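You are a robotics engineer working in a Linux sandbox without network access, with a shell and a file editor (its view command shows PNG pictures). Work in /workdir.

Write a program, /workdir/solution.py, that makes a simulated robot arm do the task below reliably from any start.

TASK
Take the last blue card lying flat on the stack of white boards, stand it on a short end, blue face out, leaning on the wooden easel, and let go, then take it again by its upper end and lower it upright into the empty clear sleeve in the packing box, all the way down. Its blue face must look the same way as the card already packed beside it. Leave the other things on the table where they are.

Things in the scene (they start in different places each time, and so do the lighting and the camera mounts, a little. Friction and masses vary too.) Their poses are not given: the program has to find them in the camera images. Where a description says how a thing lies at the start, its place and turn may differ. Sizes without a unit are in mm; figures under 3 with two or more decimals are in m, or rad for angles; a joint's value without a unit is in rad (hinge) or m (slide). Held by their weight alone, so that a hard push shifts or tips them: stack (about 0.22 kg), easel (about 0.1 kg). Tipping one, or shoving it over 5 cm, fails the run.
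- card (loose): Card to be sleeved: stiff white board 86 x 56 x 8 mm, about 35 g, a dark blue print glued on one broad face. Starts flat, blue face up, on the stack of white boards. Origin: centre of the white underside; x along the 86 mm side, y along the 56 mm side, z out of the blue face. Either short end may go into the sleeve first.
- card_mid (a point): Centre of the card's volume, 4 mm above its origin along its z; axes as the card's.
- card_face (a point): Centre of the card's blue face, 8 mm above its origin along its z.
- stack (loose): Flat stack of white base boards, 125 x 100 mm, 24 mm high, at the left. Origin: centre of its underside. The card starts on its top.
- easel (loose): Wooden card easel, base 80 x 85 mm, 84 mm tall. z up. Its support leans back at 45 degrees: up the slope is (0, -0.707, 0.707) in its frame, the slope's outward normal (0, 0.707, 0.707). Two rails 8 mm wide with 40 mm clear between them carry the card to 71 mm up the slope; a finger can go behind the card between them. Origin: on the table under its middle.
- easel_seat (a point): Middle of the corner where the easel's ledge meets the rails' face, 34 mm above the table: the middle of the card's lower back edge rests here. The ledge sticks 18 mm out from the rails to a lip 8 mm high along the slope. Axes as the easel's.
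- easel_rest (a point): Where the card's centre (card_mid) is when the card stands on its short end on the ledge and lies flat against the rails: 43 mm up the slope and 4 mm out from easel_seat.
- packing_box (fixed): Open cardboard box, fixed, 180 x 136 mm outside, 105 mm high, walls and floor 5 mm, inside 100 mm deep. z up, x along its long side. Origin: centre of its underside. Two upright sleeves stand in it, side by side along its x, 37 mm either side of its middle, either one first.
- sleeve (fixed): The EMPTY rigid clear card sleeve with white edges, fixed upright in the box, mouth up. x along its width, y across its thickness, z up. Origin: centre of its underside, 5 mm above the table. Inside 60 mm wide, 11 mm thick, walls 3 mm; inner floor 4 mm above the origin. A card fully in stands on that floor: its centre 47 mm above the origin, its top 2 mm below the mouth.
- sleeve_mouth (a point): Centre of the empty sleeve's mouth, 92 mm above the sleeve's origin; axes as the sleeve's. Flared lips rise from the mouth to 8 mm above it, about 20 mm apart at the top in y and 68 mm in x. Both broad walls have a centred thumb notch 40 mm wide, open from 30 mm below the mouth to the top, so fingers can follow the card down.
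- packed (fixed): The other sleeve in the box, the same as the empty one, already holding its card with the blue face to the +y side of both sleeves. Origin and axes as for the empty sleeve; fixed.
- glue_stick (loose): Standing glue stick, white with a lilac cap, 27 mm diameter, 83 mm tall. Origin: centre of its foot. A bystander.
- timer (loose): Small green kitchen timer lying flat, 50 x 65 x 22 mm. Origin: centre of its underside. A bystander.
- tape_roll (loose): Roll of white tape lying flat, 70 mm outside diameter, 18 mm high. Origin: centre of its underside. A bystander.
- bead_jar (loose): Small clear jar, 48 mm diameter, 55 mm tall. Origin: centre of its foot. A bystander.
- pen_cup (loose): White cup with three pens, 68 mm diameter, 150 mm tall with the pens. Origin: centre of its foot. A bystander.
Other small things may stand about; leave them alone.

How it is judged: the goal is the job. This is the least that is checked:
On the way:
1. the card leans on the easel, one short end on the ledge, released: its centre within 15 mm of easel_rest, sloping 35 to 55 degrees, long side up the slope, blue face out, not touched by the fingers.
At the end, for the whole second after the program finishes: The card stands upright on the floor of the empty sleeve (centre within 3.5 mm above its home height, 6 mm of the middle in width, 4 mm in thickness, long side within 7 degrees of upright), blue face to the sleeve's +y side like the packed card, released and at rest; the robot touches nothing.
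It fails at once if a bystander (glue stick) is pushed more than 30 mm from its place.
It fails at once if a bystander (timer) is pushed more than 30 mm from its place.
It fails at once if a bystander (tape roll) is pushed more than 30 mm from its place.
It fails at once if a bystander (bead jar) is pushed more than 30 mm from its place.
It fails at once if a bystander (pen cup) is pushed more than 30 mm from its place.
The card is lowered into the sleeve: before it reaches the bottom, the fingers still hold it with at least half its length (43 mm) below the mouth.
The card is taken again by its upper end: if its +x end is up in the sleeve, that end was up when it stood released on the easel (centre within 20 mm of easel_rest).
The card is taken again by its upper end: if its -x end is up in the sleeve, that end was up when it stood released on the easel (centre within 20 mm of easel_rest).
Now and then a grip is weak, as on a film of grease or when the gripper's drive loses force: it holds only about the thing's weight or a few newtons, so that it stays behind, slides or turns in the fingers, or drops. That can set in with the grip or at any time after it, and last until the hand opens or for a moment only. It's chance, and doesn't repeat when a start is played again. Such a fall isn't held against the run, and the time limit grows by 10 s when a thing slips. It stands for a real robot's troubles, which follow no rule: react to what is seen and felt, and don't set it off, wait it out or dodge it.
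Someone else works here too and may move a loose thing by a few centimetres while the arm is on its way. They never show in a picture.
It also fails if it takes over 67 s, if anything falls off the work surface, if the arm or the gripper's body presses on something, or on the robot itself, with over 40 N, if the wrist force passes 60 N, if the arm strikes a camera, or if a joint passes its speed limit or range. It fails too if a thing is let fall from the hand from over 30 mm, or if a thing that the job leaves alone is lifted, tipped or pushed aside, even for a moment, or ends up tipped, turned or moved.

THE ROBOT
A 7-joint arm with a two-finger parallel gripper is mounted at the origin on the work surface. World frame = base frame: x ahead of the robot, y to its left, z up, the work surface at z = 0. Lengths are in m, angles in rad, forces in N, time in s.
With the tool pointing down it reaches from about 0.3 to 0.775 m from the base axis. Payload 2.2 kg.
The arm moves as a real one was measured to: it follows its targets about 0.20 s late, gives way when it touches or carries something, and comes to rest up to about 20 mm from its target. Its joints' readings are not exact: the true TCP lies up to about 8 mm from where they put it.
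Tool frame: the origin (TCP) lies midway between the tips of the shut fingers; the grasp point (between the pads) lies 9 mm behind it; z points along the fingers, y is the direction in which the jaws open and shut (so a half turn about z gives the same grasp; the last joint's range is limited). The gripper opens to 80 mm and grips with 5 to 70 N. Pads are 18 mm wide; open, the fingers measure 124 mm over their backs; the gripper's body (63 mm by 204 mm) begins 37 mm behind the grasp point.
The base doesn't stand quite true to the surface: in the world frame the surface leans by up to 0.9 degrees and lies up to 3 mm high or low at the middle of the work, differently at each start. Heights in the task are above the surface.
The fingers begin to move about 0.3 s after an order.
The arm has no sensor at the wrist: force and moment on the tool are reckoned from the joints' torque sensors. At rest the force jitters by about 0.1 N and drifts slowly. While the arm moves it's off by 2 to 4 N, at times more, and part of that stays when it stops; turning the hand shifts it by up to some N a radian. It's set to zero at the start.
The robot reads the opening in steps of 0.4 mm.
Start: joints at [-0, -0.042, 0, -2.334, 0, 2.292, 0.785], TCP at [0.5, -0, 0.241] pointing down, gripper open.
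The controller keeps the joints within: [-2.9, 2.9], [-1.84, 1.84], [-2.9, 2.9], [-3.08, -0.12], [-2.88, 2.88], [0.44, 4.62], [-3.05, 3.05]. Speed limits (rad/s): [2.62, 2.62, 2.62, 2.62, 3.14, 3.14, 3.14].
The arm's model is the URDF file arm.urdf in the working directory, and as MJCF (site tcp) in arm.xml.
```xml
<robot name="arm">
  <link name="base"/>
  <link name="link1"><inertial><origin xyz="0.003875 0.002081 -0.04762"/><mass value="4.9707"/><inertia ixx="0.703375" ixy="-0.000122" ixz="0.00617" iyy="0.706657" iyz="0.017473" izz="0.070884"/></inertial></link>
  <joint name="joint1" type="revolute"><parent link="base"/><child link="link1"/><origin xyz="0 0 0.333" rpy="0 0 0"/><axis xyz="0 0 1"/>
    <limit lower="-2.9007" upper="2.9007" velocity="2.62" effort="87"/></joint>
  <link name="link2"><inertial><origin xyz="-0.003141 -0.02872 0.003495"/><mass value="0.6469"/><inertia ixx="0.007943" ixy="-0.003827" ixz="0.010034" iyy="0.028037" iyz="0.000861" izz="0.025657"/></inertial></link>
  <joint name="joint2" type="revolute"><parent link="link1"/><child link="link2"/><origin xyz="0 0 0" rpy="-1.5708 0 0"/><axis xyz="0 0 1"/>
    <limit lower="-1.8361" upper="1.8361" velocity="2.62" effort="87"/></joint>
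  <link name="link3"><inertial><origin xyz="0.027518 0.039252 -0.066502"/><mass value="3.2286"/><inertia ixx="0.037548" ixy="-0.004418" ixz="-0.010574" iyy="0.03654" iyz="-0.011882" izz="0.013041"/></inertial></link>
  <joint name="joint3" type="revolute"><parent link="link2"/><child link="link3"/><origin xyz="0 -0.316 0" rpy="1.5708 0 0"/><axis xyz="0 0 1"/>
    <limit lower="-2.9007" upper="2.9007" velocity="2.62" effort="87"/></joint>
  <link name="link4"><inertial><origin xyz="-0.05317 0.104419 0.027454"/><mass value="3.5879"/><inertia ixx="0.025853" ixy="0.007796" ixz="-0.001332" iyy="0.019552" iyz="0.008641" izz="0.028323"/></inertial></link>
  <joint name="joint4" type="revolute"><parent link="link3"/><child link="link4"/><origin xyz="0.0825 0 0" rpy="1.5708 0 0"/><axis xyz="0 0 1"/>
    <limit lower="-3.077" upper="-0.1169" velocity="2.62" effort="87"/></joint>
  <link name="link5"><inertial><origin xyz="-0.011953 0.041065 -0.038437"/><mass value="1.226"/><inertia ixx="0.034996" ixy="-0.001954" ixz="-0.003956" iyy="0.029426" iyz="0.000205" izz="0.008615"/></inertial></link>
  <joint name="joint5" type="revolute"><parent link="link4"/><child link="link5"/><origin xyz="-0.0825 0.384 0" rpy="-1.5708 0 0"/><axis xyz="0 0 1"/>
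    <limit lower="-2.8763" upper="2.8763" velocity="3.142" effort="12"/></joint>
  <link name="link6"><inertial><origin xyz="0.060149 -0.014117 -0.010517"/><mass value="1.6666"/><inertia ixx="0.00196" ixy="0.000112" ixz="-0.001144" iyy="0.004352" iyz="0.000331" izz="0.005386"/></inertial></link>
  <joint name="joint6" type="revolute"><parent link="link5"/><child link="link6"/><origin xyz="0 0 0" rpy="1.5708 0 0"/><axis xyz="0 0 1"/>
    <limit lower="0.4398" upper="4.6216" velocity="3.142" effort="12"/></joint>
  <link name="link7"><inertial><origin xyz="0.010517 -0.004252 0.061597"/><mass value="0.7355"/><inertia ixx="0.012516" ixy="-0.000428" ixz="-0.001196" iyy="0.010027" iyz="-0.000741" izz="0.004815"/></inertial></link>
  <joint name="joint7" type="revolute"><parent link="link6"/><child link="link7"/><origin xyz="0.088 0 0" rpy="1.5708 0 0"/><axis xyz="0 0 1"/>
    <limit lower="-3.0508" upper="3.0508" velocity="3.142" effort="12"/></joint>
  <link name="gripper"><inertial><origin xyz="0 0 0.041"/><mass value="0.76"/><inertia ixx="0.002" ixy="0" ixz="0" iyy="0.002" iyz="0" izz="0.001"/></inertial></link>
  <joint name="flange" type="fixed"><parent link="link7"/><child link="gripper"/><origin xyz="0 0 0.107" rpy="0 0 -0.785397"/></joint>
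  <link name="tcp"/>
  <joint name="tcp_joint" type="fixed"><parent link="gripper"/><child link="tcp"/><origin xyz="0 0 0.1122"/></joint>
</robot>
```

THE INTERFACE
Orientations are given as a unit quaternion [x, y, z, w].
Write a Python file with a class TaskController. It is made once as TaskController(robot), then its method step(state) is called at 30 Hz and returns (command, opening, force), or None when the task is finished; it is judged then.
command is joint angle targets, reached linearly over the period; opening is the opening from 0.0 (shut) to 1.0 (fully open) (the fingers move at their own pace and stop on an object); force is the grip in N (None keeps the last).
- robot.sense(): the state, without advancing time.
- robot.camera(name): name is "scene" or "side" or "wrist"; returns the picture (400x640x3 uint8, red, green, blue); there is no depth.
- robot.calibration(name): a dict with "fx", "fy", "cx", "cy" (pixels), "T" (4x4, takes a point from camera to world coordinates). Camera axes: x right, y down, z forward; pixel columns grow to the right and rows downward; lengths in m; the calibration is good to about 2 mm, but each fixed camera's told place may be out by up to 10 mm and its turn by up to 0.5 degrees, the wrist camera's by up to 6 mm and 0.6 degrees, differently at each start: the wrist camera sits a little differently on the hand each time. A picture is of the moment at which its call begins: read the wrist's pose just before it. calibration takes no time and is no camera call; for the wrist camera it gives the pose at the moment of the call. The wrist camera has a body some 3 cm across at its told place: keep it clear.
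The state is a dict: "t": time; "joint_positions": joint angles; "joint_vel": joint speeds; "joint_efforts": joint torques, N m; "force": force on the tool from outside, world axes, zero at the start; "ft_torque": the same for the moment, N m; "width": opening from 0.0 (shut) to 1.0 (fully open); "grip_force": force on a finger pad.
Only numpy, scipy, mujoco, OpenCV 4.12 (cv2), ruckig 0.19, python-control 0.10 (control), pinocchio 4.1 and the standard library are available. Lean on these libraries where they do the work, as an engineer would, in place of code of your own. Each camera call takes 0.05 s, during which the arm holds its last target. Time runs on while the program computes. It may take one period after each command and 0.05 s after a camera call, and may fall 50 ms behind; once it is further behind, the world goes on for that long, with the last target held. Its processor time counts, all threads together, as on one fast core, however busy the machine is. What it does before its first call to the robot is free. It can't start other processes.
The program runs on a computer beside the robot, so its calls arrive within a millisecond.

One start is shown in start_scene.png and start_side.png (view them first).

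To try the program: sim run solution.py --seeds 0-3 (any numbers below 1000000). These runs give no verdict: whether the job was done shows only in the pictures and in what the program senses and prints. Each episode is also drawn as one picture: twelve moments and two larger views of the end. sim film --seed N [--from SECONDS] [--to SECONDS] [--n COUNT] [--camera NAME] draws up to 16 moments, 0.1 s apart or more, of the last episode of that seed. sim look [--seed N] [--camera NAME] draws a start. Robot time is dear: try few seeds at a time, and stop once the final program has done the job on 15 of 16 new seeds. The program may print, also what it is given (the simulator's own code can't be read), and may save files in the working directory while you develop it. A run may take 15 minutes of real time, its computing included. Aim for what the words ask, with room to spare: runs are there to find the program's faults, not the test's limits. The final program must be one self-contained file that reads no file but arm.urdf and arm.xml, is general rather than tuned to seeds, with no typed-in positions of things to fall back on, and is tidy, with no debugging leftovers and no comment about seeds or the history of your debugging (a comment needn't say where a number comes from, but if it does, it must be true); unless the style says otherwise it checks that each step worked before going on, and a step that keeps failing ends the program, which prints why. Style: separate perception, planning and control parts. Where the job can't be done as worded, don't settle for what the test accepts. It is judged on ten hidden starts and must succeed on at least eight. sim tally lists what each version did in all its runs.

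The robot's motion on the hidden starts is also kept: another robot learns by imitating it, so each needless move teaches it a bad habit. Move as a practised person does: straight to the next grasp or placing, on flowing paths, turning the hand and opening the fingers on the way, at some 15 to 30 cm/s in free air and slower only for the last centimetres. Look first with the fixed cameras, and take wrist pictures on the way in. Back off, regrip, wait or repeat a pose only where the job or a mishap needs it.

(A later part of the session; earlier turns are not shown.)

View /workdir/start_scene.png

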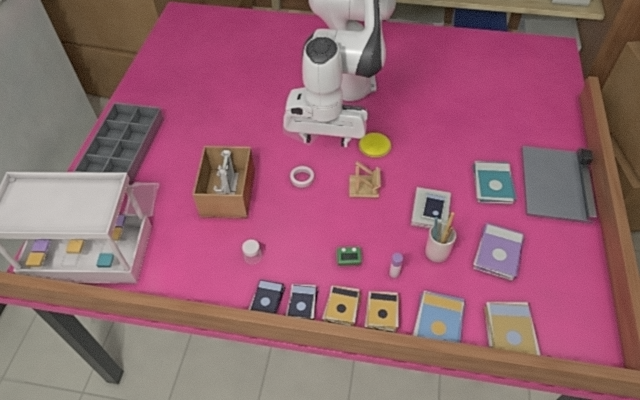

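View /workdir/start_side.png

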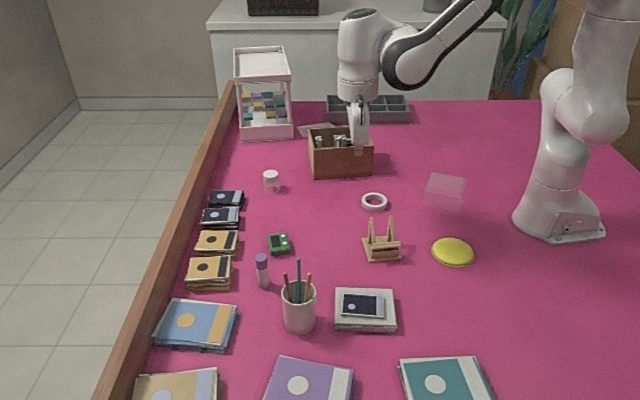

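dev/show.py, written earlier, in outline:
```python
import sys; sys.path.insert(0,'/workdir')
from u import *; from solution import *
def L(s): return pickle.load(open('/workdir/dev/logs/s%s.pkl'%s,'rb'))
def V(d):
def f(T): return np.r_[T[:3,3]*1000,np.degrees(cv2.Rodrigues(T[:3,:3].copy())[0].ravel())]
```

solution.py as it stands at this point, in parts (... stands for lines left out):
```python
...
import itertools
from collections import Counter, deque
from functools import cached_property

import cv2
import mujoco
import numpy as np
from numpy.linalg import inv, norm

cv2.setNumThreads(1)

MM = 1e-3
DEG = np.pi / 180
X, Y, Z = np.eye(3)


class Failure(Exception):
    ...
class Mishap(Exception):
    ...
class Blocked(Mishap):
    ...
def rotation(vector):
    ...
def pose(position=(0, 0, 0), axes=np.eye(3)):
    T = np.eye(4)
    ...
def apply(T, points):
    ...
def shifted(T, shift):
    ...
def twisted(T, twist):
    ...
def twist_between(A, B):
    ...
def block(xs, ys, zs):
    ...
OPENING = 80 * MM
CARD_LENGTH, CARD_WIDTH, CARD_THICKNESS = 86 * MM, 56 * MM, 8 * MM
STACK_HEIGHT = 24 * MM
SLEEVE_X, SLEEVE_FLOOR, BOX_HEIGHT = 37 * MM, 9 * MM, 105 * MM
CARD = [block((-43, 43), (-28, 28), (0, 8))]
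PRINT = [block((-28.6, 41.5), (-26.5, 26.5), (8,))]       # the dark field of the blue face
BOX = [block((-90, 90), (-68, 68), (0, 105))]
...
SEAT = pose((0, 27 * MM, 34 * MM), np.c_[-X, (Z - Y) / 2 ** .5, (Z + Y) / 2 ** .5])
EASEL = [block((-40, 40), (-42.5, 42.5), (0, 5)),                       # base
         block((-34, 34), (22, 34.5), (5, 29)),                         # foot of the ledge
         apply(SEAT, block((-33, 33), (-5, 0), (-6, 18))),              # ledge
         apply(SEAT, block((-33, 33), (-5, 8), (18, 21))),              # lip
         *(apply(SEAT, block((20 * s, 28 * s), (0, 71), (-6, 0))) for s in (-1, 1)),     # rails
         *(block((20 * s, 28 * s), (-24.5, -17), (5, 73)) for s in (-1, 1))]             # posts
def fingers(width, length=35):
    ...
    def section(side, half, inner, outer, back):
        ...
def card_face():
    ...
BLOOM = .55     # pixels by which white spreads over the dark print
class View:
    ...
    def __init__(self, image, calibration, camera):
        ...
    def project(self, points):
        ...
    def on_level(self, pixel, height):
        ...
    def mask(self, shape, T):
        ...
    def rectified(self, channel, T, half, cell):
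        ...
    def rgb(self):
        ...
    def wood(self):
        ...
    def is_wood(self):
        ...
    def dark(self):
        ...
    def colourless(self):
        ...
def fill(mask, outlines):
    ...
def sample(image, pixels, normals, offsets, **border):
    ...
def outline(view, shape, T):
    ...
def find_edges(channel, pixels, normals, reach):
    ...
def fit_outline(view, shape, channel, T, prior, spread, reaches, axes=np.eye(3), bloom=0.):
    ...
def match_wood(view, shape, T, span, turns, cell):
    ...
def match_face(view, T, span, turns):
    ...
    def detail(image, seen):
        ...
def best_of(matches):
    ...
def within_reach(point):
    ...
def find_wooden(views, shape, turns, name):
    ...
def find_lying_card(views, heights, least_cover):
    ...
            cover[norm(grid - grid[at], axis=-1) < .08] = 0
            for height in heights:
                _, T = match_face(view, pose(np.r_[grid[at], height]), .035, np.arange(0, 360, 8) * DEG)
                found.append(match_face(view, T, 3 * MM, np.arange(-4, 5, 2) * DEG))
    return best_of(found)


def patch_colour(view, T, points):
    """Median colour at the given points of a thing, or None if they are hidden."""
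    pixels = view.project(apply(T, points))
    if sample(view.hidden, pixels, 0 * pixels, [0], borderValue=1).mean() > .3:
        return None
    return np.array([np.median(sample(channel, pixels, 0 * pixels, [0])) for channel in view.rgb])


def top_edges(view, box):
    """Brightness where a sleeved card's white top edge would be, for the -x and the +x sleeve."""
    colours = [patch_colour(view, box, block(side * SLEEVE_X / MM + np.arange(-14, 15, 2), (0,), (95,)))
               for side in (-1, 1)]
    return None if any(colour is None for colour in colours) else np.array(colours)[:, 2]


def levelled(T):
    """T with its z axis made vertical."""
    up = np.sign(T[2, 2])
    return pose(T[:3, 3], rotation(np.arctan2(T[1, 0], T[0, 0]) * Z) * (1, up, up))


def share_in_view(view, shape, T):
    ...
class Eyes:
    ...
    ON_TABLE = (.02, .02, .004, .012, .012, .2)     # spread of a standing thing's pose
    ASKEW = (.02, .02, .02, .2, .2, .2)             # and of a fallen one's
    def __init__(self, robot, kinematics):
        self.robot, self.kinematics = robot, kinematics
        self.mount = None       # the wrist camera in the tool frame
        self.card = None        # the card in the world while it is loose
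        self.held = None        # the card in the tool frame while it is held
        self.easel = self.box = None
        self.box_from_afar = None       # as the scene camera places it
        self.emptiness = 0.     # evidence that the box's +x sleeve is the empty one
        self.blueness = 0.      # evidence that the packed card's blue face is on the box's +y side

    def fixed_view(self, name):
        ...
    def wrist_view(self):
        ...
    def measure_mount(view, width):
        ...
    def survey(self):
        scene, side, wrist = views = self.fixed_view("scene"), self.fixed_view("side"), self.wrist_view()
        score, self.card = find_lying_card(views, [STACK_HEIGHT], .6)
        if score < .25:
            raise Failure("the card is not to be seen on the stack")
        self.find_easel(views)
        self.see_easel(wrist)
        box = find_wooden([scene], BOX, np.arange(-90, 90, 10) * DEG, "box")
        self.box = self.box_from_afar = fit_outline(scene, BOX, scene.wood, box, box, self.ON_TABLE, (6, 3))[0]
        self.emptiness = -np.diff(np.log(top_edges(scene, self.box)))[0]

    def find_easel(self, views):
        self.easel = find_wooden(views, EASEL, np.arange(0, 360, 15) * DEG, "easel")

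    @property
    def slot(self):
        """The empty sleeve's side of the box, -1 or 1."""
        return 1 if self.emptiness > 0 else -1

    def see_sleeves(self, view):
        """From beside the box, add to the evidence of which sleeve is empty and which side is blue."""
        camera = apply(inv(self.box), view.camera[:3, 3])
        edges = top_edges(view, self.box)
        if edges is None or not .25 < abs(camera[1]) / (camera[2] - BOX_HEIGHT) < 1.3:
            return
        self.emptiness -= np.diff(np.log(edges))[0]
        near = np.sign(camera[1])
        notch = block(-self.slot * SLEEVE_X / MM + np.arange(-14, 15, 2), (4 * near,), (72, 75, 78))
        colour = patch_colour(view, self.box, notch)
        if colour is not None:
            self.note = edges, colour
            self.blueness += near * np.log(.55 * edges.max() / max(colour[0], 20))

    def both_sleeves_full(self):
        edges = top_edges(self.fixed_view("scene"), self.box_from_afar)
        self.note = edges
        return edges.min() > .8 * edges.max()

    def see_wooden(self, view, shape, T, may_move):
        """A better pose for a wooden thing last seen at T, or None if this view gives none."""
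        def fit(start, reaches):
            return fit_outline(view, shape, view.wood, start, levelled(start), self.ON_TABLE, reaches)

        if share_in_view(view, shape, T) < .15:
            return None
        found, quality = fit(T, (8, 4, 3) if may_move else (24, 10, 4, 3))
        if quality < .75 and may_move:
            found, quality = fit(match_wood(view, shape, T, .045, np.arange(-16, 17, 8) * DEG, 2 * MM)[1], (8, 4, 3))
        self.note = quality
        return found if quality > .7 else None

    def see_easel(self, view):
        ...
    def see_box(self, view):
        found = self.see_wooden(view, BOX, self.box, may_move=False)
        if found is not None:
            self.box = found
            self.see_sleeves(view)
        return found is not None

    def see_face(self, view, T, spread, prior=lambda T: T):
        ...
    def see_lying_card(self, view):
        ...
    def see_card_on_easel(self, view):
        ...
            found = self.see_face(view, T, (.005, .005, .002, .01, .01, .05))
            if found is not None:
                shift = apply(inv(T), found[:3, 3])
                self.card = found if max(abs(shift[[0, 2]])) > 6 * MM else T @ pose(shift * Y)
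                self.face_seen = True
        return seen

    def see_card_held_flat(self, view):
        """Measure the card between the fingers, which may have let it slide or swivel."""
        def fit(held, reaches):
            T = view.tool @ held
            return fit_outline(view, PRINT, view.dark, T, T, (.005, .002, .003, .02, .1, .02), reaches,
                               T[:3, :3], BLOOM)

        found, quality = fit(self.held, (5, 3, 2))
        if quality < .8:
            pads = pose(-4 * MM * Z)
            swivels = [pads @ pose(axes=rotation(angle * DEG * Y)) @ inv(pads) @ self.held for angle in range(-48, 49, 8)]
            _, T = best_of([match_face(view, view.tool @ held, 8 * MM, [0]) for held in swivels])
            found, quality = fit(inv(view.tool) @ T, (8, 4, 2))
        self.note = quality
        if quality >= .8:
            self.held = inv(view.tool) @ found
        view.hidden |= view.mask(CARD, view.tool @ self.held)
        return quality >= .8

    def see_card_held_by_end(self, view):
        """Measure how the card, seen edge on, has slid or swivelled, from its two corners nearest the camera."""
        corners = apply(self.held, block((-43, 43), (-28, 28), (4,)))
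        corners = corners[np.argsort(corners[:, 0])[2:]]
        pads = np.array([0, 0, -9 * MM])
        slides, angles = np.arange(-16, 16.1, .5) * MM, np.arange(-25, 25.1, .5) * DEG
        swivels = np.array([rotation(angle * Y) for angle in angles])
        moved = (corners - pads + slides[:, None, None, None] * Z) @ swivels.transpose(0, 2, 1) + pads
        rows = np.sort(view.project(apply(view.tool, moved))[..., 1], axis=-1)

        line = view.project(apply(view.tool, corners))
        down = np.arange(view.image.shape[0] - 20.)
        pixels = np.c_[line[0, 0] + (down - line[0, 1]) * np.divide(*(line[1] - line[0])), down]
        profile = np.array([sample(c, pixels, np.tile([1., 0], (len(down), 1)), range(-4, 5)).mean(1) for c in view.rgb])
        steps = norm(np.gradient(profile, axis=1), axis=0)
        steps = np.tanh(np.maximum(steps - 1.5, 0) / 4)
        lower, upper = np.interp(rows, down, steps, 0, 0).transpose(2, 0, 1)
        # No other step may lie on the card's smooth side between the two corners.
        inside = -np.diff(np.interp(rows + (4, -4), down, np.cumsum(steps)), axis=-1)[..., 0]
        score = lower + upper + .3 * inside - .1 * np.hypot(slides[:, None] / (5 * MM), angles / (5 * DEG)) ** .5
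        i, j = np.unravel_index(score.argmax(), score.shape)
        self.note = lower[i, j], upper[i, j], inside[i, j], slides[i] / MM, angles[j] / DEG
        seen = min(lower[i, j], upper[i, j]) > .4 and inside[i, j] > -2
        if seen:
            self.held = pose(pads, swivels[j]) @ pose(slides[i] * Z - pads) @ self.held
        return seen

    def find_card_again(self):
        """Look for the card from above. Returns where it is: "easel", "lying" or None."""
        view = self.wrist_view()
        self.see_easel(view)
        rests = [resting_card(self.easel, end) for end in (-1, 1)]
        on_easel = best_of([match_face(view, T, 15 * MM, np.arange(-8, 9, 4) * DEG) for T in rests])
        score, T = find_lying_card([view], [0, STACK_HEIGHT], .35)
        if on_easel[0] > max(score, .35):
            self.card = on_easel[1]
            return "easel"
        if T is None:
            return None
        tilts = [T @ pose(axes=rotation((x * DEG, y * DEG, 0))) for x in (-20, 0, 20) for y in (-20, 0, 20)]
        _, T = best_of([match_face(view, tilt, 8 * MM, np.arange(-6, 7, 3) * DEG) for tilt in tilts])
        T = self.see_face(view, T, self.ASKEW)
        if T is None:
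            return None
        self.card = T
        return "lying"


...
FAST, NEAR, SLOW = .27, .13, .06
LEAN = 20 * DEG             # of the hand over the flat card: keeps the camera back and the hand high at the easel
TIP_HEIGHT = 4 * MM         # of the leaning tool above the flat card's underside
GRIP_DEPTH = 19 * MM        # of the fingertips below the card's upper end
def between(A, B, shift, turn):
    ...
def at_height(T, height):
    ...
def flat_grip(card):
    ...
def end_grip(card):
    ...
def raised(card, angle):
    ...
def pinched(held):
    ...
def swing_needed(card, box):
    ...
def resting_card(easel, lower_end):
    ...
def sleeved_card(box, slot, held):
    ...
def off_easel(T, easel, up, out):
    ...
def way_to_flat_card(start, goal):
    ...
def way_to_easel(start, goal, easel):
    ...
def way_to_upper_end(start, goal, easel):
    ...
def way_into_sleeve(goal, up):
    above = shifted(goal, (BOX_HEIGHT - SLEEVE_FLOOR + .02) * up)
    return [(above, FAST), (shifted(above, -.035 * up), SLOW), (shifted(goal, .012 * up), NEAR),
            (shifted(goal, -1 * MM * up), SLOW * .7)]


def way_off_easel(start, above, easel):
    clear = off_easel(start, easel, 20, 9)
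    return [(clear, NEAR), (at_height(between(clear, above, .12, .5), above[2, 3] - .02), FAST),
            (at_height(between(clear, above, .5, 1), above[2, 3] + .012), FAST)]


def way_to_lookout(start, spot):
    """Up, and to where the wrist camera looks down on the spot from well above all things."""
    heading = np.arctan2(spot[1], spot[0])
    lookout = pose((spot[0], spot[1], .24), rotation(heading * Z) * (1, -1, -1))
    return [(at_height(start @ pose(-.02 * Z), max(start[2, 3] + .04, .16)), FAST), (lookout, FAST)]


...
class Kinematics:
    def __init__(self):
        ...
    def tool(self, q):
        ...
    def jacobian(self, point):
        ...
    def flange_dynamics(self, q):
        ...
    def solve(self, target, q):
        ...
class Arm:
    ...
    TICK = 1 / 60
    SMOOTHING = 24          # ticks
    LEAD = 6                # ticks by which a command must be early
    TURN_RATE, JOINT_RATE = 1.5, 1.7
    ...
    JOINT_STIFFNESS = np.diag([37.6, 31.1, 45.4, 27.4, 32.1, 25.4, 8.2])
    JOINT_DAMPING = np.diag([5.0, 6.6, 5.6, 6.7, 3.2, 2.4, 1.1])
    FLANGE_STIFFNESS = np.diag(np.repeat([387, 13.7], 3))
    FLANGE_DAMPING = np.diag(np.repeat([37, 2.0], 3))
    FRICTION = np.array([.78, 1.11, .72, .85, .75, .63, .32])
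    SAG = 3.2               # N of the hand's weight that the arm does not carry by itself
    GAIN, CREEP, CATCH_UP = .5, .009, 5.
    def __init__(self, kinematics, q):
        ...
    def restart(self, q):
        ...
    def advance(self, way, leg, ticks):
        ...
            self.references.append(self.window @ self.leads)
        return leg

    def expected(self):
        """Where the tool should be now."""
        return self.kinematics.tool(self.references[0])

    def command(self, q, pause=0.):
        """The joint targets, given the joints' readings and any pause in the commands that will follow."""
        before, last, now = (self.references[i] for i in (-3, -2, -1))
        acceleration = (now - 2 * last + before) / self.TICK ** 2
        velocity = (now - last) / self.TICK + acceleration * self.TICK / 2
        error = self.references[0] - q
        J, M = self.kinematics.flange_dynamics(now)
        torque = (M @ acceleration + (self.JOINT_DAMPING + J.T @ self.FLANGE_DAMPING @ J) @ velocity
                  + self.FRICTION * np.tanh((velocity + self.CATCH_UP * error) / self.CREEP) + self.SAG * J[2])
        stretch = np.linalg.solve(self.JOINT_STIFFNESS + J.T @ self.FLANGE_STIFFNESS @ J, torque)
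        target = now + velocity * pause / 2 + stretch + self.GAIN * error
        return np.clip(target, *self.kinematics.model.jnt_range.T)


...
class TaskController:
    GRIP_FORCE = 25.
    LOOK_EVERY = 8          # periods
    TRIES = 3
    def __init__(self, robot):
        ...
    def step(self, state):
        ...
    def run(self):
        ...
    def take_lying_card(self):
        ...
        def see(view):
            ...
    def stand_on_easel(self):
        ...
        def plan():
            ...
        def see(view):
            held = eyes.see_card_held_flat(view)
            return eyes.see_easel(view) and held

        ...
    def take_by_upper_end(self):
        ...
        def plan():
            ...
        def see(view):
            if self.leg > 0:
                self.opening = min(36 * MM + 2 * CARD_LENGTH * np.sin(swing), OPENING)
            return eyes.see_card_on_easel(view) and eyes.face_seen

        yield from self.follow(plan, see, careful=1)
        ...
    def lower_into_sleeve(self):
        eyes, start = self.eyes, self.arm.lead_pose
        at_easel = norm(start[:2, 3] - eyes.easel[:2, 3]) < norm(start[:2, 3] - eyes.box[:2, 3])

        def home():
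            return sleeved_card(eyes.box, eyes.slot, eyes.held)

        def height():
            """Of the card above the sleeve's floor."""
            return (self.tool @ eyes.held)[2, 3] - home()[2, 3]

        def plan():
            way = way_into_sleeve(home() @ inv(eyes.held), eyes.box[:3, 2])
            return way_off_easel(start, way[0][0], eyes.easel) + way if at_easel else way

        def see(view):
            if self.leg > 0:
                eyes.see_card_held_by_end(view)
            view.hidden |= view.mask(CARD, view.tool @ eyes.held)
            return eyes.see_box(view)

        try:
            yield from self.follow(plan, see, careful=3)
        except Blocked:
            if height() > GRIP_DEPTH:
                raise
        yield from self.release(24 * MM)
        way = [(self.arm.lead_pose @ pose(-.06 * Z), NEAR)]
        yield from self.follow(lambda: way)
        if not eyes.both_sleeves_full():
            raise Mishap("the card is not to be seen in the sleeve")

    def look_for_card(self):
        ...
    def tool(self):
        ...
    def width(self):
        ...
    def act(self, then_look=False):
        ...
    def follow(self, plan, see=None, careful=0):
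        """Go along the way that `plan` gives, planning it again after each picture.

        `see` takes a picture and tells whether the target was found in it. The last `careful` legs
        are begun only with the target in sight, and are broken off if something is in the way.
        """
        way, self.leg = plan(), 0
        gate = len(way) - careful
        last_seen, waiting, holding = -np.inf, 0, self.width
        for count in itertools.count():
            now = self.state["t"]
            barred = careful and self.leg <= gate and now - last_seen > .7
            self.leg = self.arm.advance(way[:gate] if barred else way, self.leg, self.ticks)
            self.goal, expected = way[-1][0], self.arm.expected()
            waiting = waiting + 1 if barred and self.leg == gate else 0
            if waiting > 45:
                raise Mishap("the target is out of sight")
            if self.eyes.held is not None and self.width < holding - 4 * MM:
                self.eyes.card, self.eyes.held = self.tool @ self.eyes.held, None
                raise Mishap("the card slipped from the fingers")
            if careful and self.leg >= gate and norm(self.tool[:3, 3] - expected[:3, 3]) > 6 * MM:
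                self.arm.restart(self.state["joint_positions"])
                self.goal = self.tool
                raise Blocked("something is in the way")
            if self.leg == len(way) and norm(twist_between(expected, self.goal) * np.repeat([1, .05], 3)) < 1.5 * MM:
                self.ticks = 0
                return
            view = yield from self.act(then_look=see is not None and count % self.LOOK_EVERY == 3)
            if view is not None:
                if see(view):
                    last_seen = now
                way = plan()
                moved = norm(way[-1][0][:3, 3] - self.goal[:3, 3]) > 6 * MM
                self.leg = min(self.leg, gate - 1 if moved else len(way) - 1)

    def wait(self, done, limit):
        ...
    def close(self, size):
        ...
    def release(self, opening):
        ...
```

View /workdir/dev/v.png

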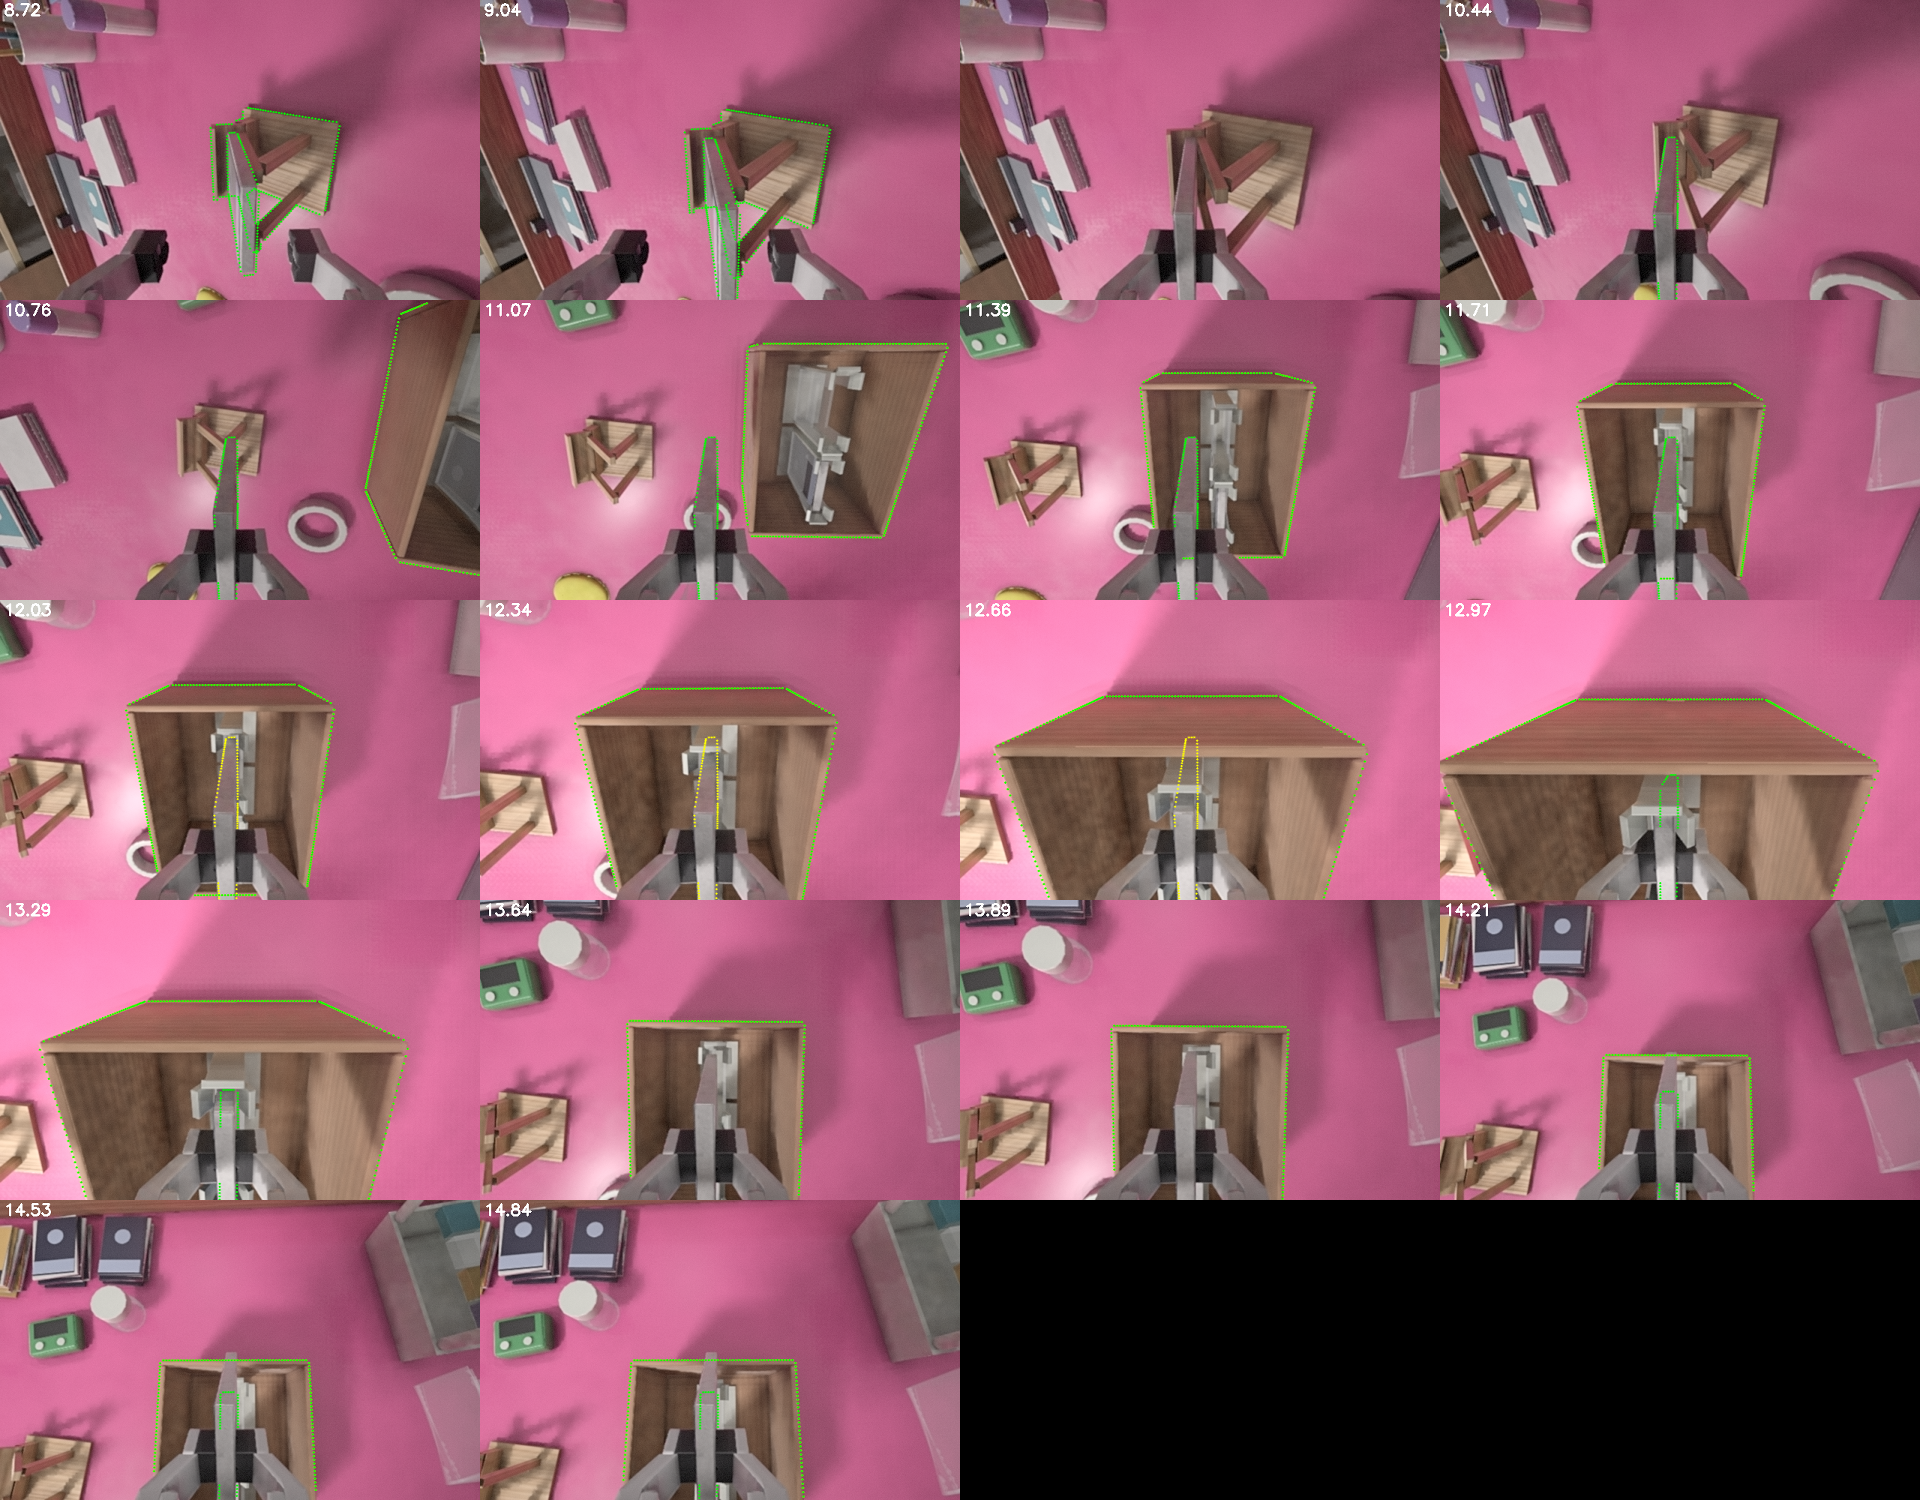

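```bash
cd /workdir; cat > dev/z4.py <<'E'
from show import *
ims=[]
for s in sys.argv[1:]:
    G=L(s); row=[]
    for c in G['calls']:
        d=G['views'][c['v']]
        if c['n']=='see_card_held_by_end' and len(row)<7:
            v=V(d); im=d['image'].copy(); P=v.project(apply(v.tool@c['held'],block((-43,43),(-28,28),(4,))))
            for p in P: cv2.line(im,(int(p[0]-30),int(round(p[1]))),(int(p[0]-20),int(round(p[1]))),(0,255,0))
            row.append(im[150:,275:360])
    ims+=row+[row[0]*0]*(7-len(row))
save(ims,14,'dev/a.png',1.6)
G=L(6); c=[c for c in G['calls'] if c['n']=='both_sleeves_full'][0]; print(c['note'])
save([G['views'][0]['image'][100:260,120:300],G['views'][c['v']]['image'][100:260,120:300],cv2.resize(G['views'][c['v']+1]['image'],(180,160))],3,'dev/b.png',3.5)
E
python dev/z4.py 1 2 3 4 5 6
```

View /workdir/dev/a.png

View /workdir/dev/b.png

```text
[152.7 119.5]
```

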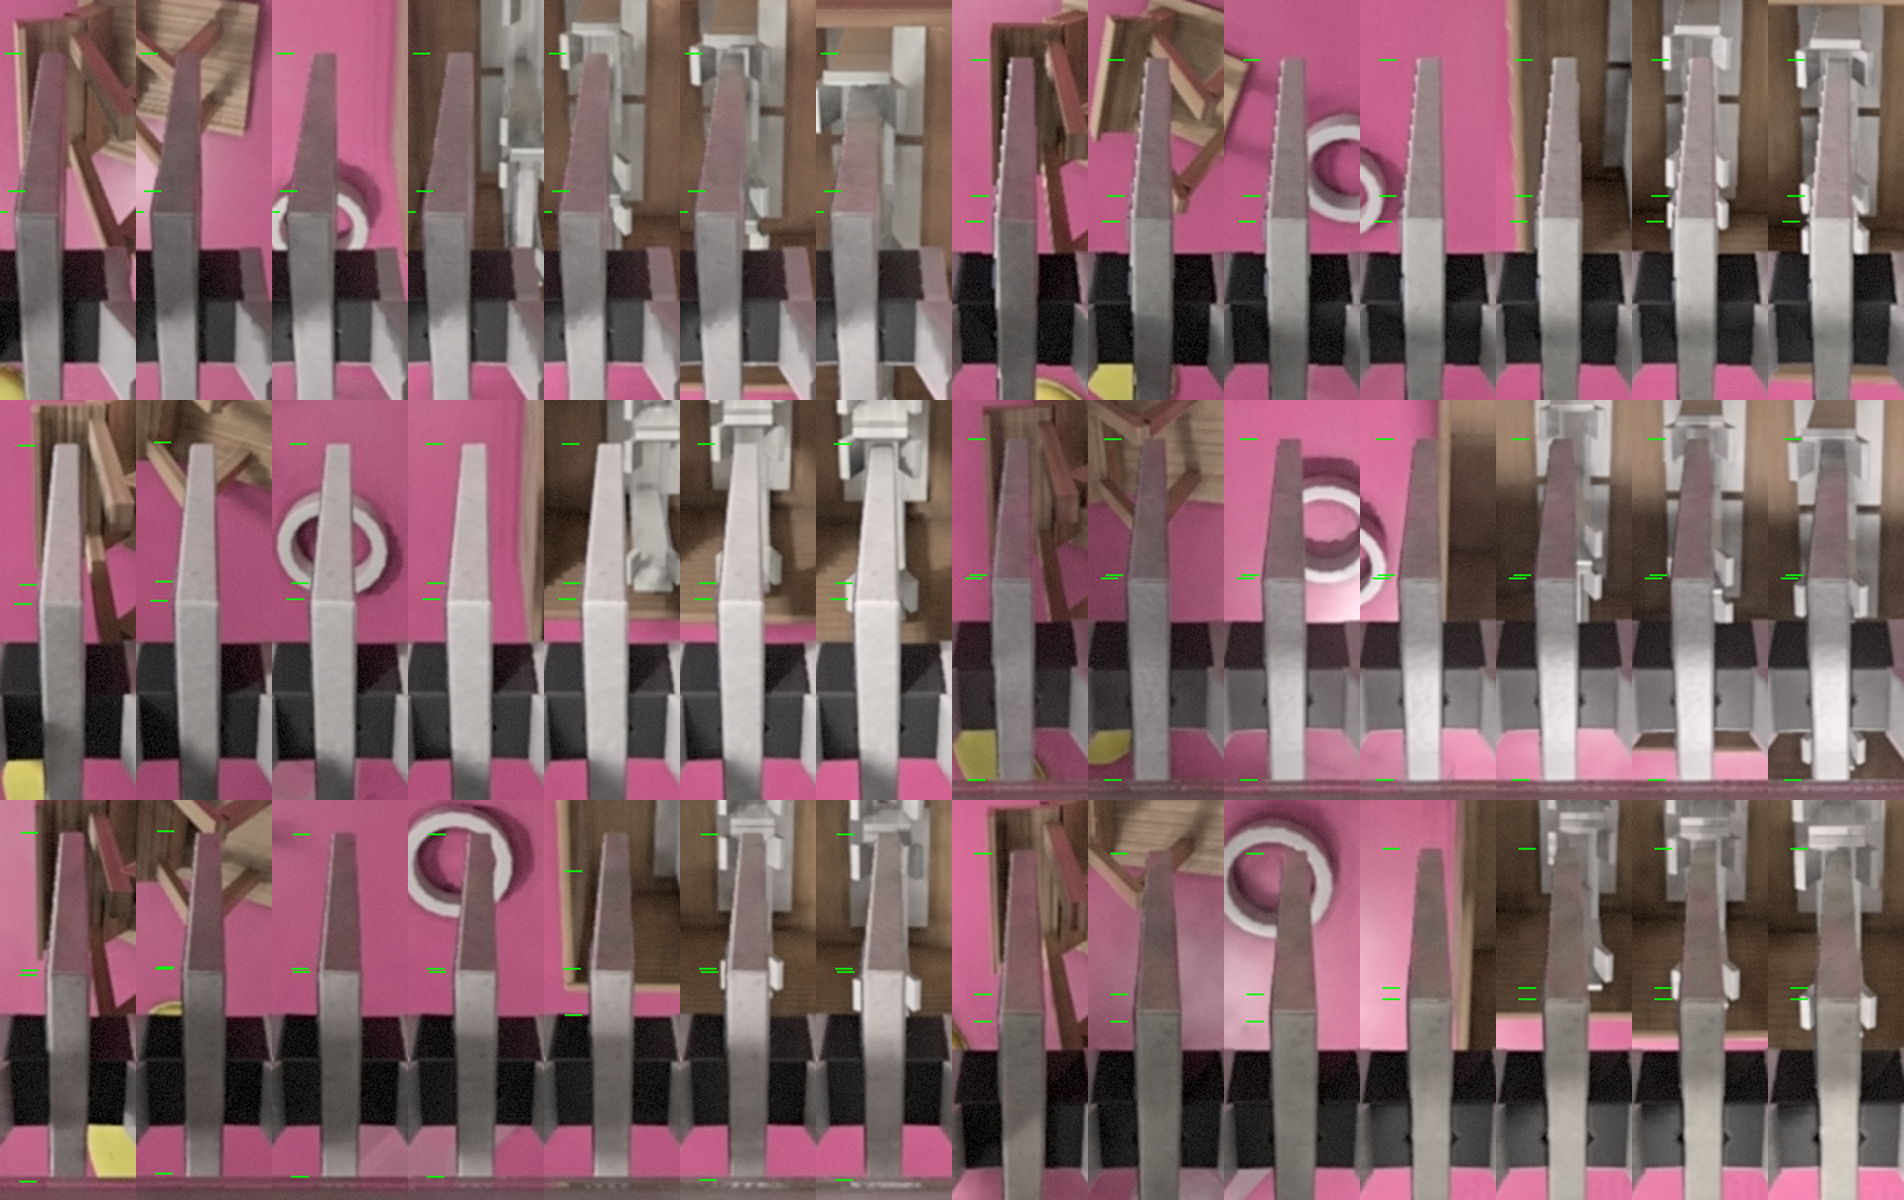

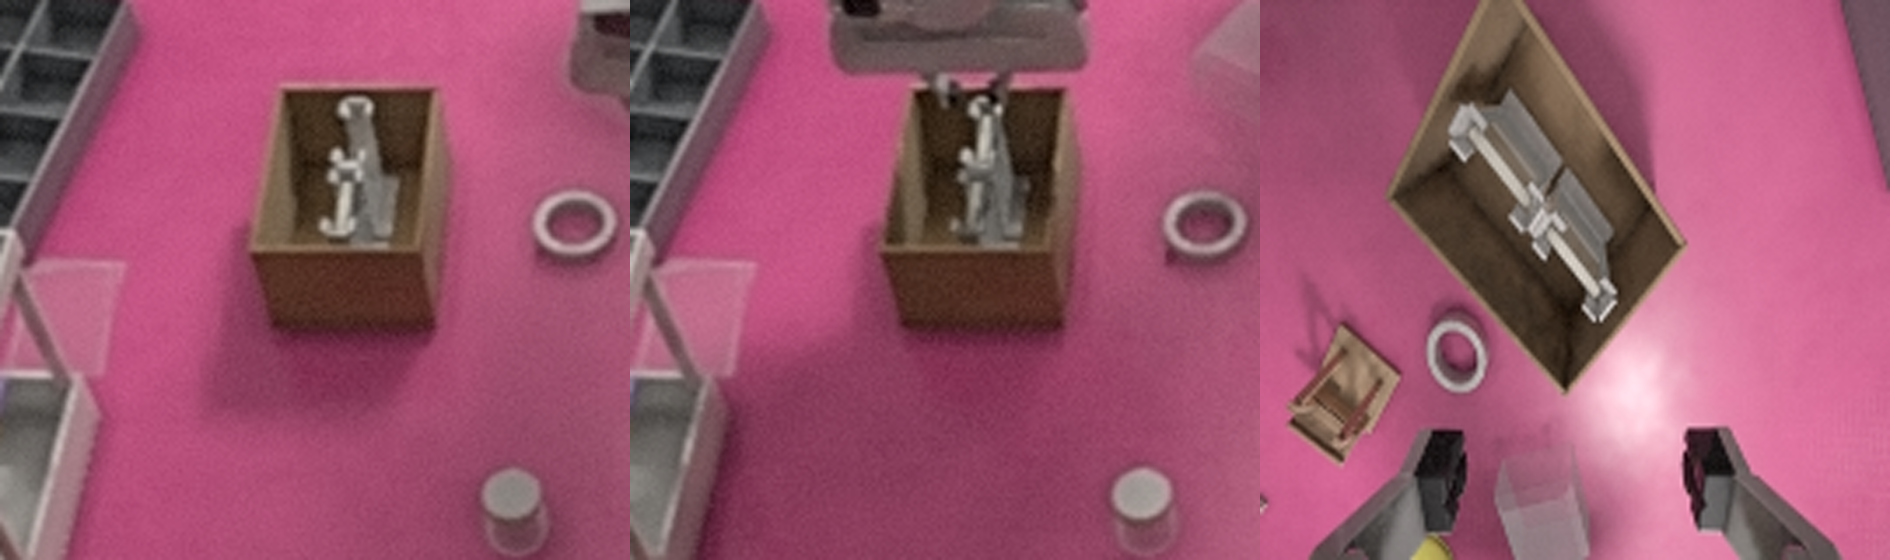

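```bash
cd /workdir; python - <<'E'
s=open('solution.py').read()
def cut(a,b,new):
    global s
    i=s.index(a); j=s.index(b,i) if b else len(s); s=s[:i]+new+s[j:]
def rep(a,b):
    global s
    assert a in s,a
    s=s.replace(a,b)
rep("from numpy.linalg import inv, norm\n","from numpy.linalg import inv, norm\nfrom scipy.ndimage import median_filter\nfrom scipy.signal import find_peaks\n")
cut('def patch_colour','def levelled','''def colours_at(view, T, points):
    """The colours at the given points of a thing, or None if they are hidden."""
    pixels = view.project(apply(T, points))
    if sample(view.hidden, pixels, 0 * pixels, [0], borderValue=1).mean() > .2:
        return None
    return np.hstack([sample(channel, pixels, 0 * pixels, [0]) for channel in view.rgb])


def top_edge(view, box, side):
    """Colour where the white top edge of a card in the box's -x or +x sleeve would be; None if hidden."""
    colours = colours_at(view, box, block(side * SLEEVE_X / MM + np.arange(-14, 15, 2), (0,), (95,)))
    return None if colours is None else np.median(colours, axis=0) + 1


def colour_steps(view, a, b):
    """Rows and sizes of the sharp changes of colour down the line through two pixels."""
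    rows = np.arange(view.image.shape[0] - 25.)
    pixels = np.c_[a[0] + (rows - a[1]) * (b[0] - a[0]) / (b[1] - a[1]), rows]
    across = np.tile([1., 0], (len(rows), 1))
    slope = np.gradient([sample(channel, pixels, across, range(-4, 5)).mean(1) for channel in view.rgb], axis=1)
    sharpness = norm(slope - median_filter(slope, (1, 13)), axis=0)
    peaks, _ = find_peaks(sharpness, height=2.2, distance=6)
    return peaks, sharpness[peaks]


''')
cut('        self.emptiness = -np.diff','    def find_easel','''        self.emptiness = np.log(top_edge(scene, self.box, -1)[2] / top_edge(scene, self.box, 1)[2])

''')
cut('    def see_sleeves','    def see_wooden','''    def see_sleeves(self, view):
        """From beside the box, add to the evidence of which sleeve is empty and which side is blue."""
        camera = apply(inv(self.box), view.camera[:3, 3])
        edges = [top_edge(view, self.box, side) for side in (-1, 1)]
        if any(edge is None for edge in edges) or not .25 < abs(camera[1]) / (camera[2] - BOX_HEIGHT) < 1.3:
            return
        self.emptiness += np.log(edges[0][2] / edges[1][2])
        near = np.sign(camera[1])
        notch = block(-self.slot * SLEEVE_X / MM + np.arange(-14, 15, 2), (4 * near,), range(71, 91, 2))
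        colours = colours_at(view, self.box, notch)
        if colours is not None:
            darkest, lightest = np.percentile(colours[:, 2], (15, 85))
            printed = darkest < max(.75 * lightest, .4 * max(edge[2] for edge in edges))
            self.note = darkest, lightest, edges[0][2], edges[1][2]
            self.blueness += near * (2 if printed else -1)

    def see_card_in_sleeve(self, view):
        """From beside the sleeve: is there white at its mouth, rather than the cardboard behind?"""
        self.see_box(view)
        edge = top_edge(view, self.box, self.slot)
        self.note = edge
        return edge is not None and edge[2] > .8 * edge[0]

''')
rep("            self.see_sleeves(view)\n","")
rep("self.box = self.box_from_afar =","self.box =")
rep("        self.box_from_afar = None       # as the scene camera places it\n","        self.sighting = None    # the held card's corners in the last picture, and where the hand was\n")
cut('    def see_card_held_by_end','    def find_card_again','''    def see_card_held_by_end(self, view):
        """Measure how the card, seen edge on, has slid or swivelled, from its two corners nearest the camera."""
        corners = apply(self.held, block((-43, 43), (-28, 28), (4,)))
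        lower, upper = (max(end, key=lambda corner: corner[0]) for end in sorted(corners.reshape(2, 2, 3),
                                                                                 key=lambda end: -end[:, 2].sum()))
        corners, pads = np.array([lower, upper]), -9 * MM * Z
        slides, angles = np.arange(-18, 18.1, .5) * MM, np.arange(-25, 25.1, .5) * DEG
        swivels = np.array([rotation(angle * Y) for angle in angles])
        moved = (corners - pads + slides[:, None, None, None] * Z) @ swivels.transpose(0, 2, 1) + pads
        rows = view.project(apply(view.tool, moved))[..., 1]
        expected = view.project(apply(view.tool, corners))

        # The card's side is smooth, so its corners are two steps with no marked one between them.
        steps, sizes = colour_steps(view, *expected)
        pairs = [steps[[a, b]] for a, b in itertools.combinations(range(len(steps)), 2)
                 if steps[b] - steps[a] > 35 and (sizes[a + 1:b] < .6 * min(sizes[a], sizes[b])).all()]
        pairs = [pair for pair in pairs if norm(rows - pair, axis=-1).min() < 2]
        before, self.sighting = self.sighting, None
        self.note = 0
        if not pairs:
            return False
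        pair = min(pairs, key=lambda pair: norm(pair - expected[:, 1]))
        self.sighting = pair, view.tool[:2, 3]
        # A large change counts once it shows against two different backgrounds.
        repeated = before is not None and norm(before[0] - pair) < 2.5 and norm(before[1] - view.tool[:2, 3]) > .01
        i, j = np.unravel_index(norm(rows - pair, axis=-1).argmin(), rows.shape[:2])
        self.note = pair, expected[:, 1], slides[i] / MM, angles[j] / DEG
        if not repeated and (abs(pair - expected[:, 1]) > (3, 5)).any():
            return False
        self.held = pose(pads, swivels[j]) @ pose(slides[i] * Z - pads) @ self.held
        return True

''')
rep("(shifted(goal, -1 * MM * up), SLOW * .7)]","(shifted(goal, -2 * MM * up), SLOW * .7)]")
rep('''def way_to_lookout''','''def aside(T, box):
    """T moved across the sleeves, towards the middle of the table."""
    return shifted(T, -.065 * box[:3, 1] * np.sign(box[1, 1] * box[1, 3]))


def way_out_of_box(start, box):
    return [(shifted(start, .045 * Z), NEAR * 1.4), (aside(shifted(start, .07 * Z), box), FAST)]


def way_to_lookout''')
rep("""            return way_off_easel(start, way[0][0], eyes.easel) + way if at_easel else way
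""","""            above = way[0][0]
            if at_easel:
                return way_off_easel(start, above, eyes.easel) + way
            return [(at_height(start, above[2, 3]), NEAR), (aside(above, eyes.box), SLOW)] + way
""")
rep("""            if self.leg > 0:
                eyes.see_card_held_by_end(view)
            view.hidden |= view.mask(CARD, view.tool @ eyes.held)
            return eyes.see_box(view)
""","""            lifted = self.leg > 0 and (at_easel or height() > BOX_HEIGHT)
            if lifted and norm((view.tool @ eyes.held - home())[:2, 3]) > .015:
                eyes.see_card_held_by_end(view)
            view.hidden |= view.mask(CARD, view.tool @ eyes.held)
            if not eyes.see_box(view):
                return False
            eyes.see_sleeves(view)
            return True
""")
rep("""        way = [(self.arm.lead_pose @ pose(-.06 * Z), NEAR)]
        yield from self.follow(lambda: way)
        if not eyes.both_sleeves_full():
""","""        way = way_out_of_box(self.arm.lead_pose, eyes.box)
        yield from self.follow(lambda: way)
        if not eyes.see_card_in_sleeve(eyes.wrist_view()):
""")
rep("""            if careful and self.leg >= gate and norm(self.tool[:3, 3] - expected[:3, 3]) > 6 * MM:
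""","""            forces.append(self.state["force"])
            pushed = norm(forces[-1] - forces[0]) > 10 or norm(self.tool[:3, 3] - expected[:3, 3]) > 6 * MM
            if careful and self.leg >= gate and pushed and self.arm.speed() < NEAR * 1.1:
""")
rep("        for count in itertools.count():\n            now","        forces = deque(maxlen=6)\n        for count in itertools.count():\n            now")
rep('''    def command(self''','''    def speed(self):
        """How fast the tool should be moving now."""
        return norm(self.kinematics.tool(self.references[1])[:3, 3] - self.expected()[:3, 3]) / self.TICK

    def command(self''')
open('solution.py','w').write(s)
E
cat > dev/z5.py <<'E'
from show import *
for s in sys.argv[1:]:
    G=L(s); E=Eyes(None,None); k=0
    for c in G['calls']:
        d=G['views'][c['v']]
        if c['n']=='see_card_held_by_end' and k<6:
            if k==0: E.held=c['before']['held']
            k+=1; r=E.see_card_held_by_end(V(d)); print(s,r,np.hstack([E.note] if np.isscalar(E.note) else E.note),f(E.held))
    print([np.round(c['note'],2).tolist() for c in G['calls'] if c['n']=='see_card_held_flat'], [c['held'][:3,3].round(4)*1000 for c in G['calls'] if c['n']=='see_card_held_flat'][-1], ''.join(str(int(c['r'])) for c in G['calls'] if 'lying' in c['n']))
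E
python dev/z5.py 1 2 3 4 5 6; sed -i 's/both_sleeves_full/zzz/' dev/wrap.py
```

```text
1 False [182.  282.  184.2 287.8   2.5   0. ] [  0.5   4.   23.6  69.3 -69.2  69.2]
1 False [156.  282.  184.2 287.8   9.   10.5] [  0.5   4.   23.6  69.3 -69.2  69.2]
1 False [183.  282.  184.2 287.8   2.5   0. ] [  0.5   4.   23.6  69.3 -69.2  69.2]
1 True [182.  282.  184.2 287.8   2.5   0. ] [  0.5   4.   26.1  69.3 -69.2  69.2]
1 True [183.  282.  182.6 282.2   0.    0. ] [  0.5   4.   26.1  69.3 -69.2  69.2]
1 True [183.  282.  182.6 282.2   0.    0. ] [  0.5   4.   26.1  69.3 -69.2  69.2]
[1.0, 1.0, 1.0, 1.0, 0.99, 1.0, 1.0, 1.0] [-1.1 -0.4  4.4] 00111111
2 True [185.  289.  187.9 291.5   2.    1. ] [  0.5   4.   26.3  69.8 -68.5  68.5]
2 True [185.  286.  184.7 288.5   1.   -0.5] [  0.2   4.   27.3  69.5 -68.9  68.9]
2 False [0] [  0.2   4.   27.3  69.5 -68.9  68.9]
2 True [185.  286.  185.1 285.7   0.    0. ] [  0.2   4.   27.3  69.5 -68.9  68.9]
2 True [185.  286.  185.1 285.7   0.    0. ] [  0.2   4.   27.3  69.5 -68.9  68.9]
2 True [186.  286.  185.1 285.7  -0.5  -0.5] [ -0.1   4.   26.8  69.3 -69.2  69.2]
[1.0, 0.99, 1.0, 1.0, 1.0, 1.0, 1.0, 1.0] [-2.3 -0.1  4.6] 0111111
3 False [177.  278.  180.5 282.1   2.5   1. ] [ -0.2   4.   24.3  69.2 -69.3  69.3]
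3 True [177.  278.  180.5 282.1   2.5   1. ] [  0.5   4.   26.8  69.7 -68.6  68.6]
3 True [177.  275.  176.9 278.    1.   -0.5] [  0.1   4.   27.8  69.5 -69.   69. ]
3 True [177.  275.  177.4 275.1   0.    0. ] [  0.1   4.   27.8  69.5 -69.   69. ]
3 True [177.  275.  177.4 275.1   0.    0. ] [  0.1   4.   27.8  69.5 -69.   69. ]
3 True [177.  275.  177.4 275.1   0.    0. ] [  0.1   4.   27.8  69.5 -69.   69. ]
[1.0, 0.97, 0.96, 0.95, 0.93, 1.0, 1.0, 0.99, 1.0] [-1.5 -0.4  4. ] 01111111
4 False [211.  261.  175.7 266.7 -13.  -15.5] [  0.4   4.   24.3  69.3 -69.2  69.2]
4 False [174.  260.  175.7 266.7   3.5   0. ] [  0.4   4.   24.3  69.3 -69.2  69.2]
4 True [174.  260.  175.7 266.7   3.5   0. ] [  0.4   4.   27.8  69.3 -69.2  69.2]
4 True [174.  261.  173.7 260.   -0.5   0. ] [  0.4   4.   27.3  69.3 -69.2  69.2]
4 True [174.  261.  174.  260.9   0.    0. ] [  0.4   4.   27.3  69.3 -69.2  69.2]
4 True [174.  261.  174.  260.9   0.    0. ] [  0.4   4.   27.3  69.3 -69.2  69.2]
[1.0, 1.0, 0.98, 1.0, 1.0, 1.0, 1.0, 1.0] [-1.8 -0.2  4.1] 111111
5 True [170.  260.  172.3 262.2   1.5   0.5] [ -0.1   4.   26.2  69.5 -68.9  68.9]
5 True [170.  256.  170.4 259.9   2.   -0.5] [ -0.4   4.   28.2  69.3 -69.2  69.2]
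5 True [170.  256.  170.4 255.6   0.    0. ] [ -0.4   4.   28.2  69.3 -69.2  69.2]
5 True [170.  256.  170.4 255.6   0.    0. ] [ -0.4   4.   28.2  69.3 -69.2  69.2]
5 True [170.  256.  170.4 255.6   0.    0. ] [ -0.4   4.   28.2  69.3 -69.2  69.2]
5 True [170.  256.  170.4 255.6   0.    0. ] [ -0.4   4.   28.2  69.3 -69.2  69.2]
[0.97, 0.95, 0.97, 1.0, 0.93, 1.0, 1.0, 1.0] [-2.  -0.2  3.6] 1111111
6 False [181.  282.  182.7 287.6   2.5   0. ] [ -0.3   4.   24.7  69.3 -69.3  69.3]
6 True [181.  283.  182.7 287.6   2.    0. ] [ -0.3   4.   26.7  69.3 -69.3  69.3]
6 True [180.  280.  181.4 283.    1.5   0. ] [ -0.3   4.   28.2  69.3 -69.3  69.3]
6 False [180.  273.  180.5 279.7   3.   -0.5] [ -0.3   4.   28.2  69.3 -69.3  69.3]
6 False [189.  277.  180.5 279.7  -1.   -3.5] [ -0.3   4.   28.2  69.3 -69.3  69.3]
6 False [189.  277.  180.5 279.7  -1.   -3.5] [ -0.3   4.   28.2  69.3 -69.3  69.3]
[1.0, 1.0, 0.85, 1.0, 1.0, 1.0, 1.0, 1.0] [-1.6 -0.2  4.6] 0111111
```

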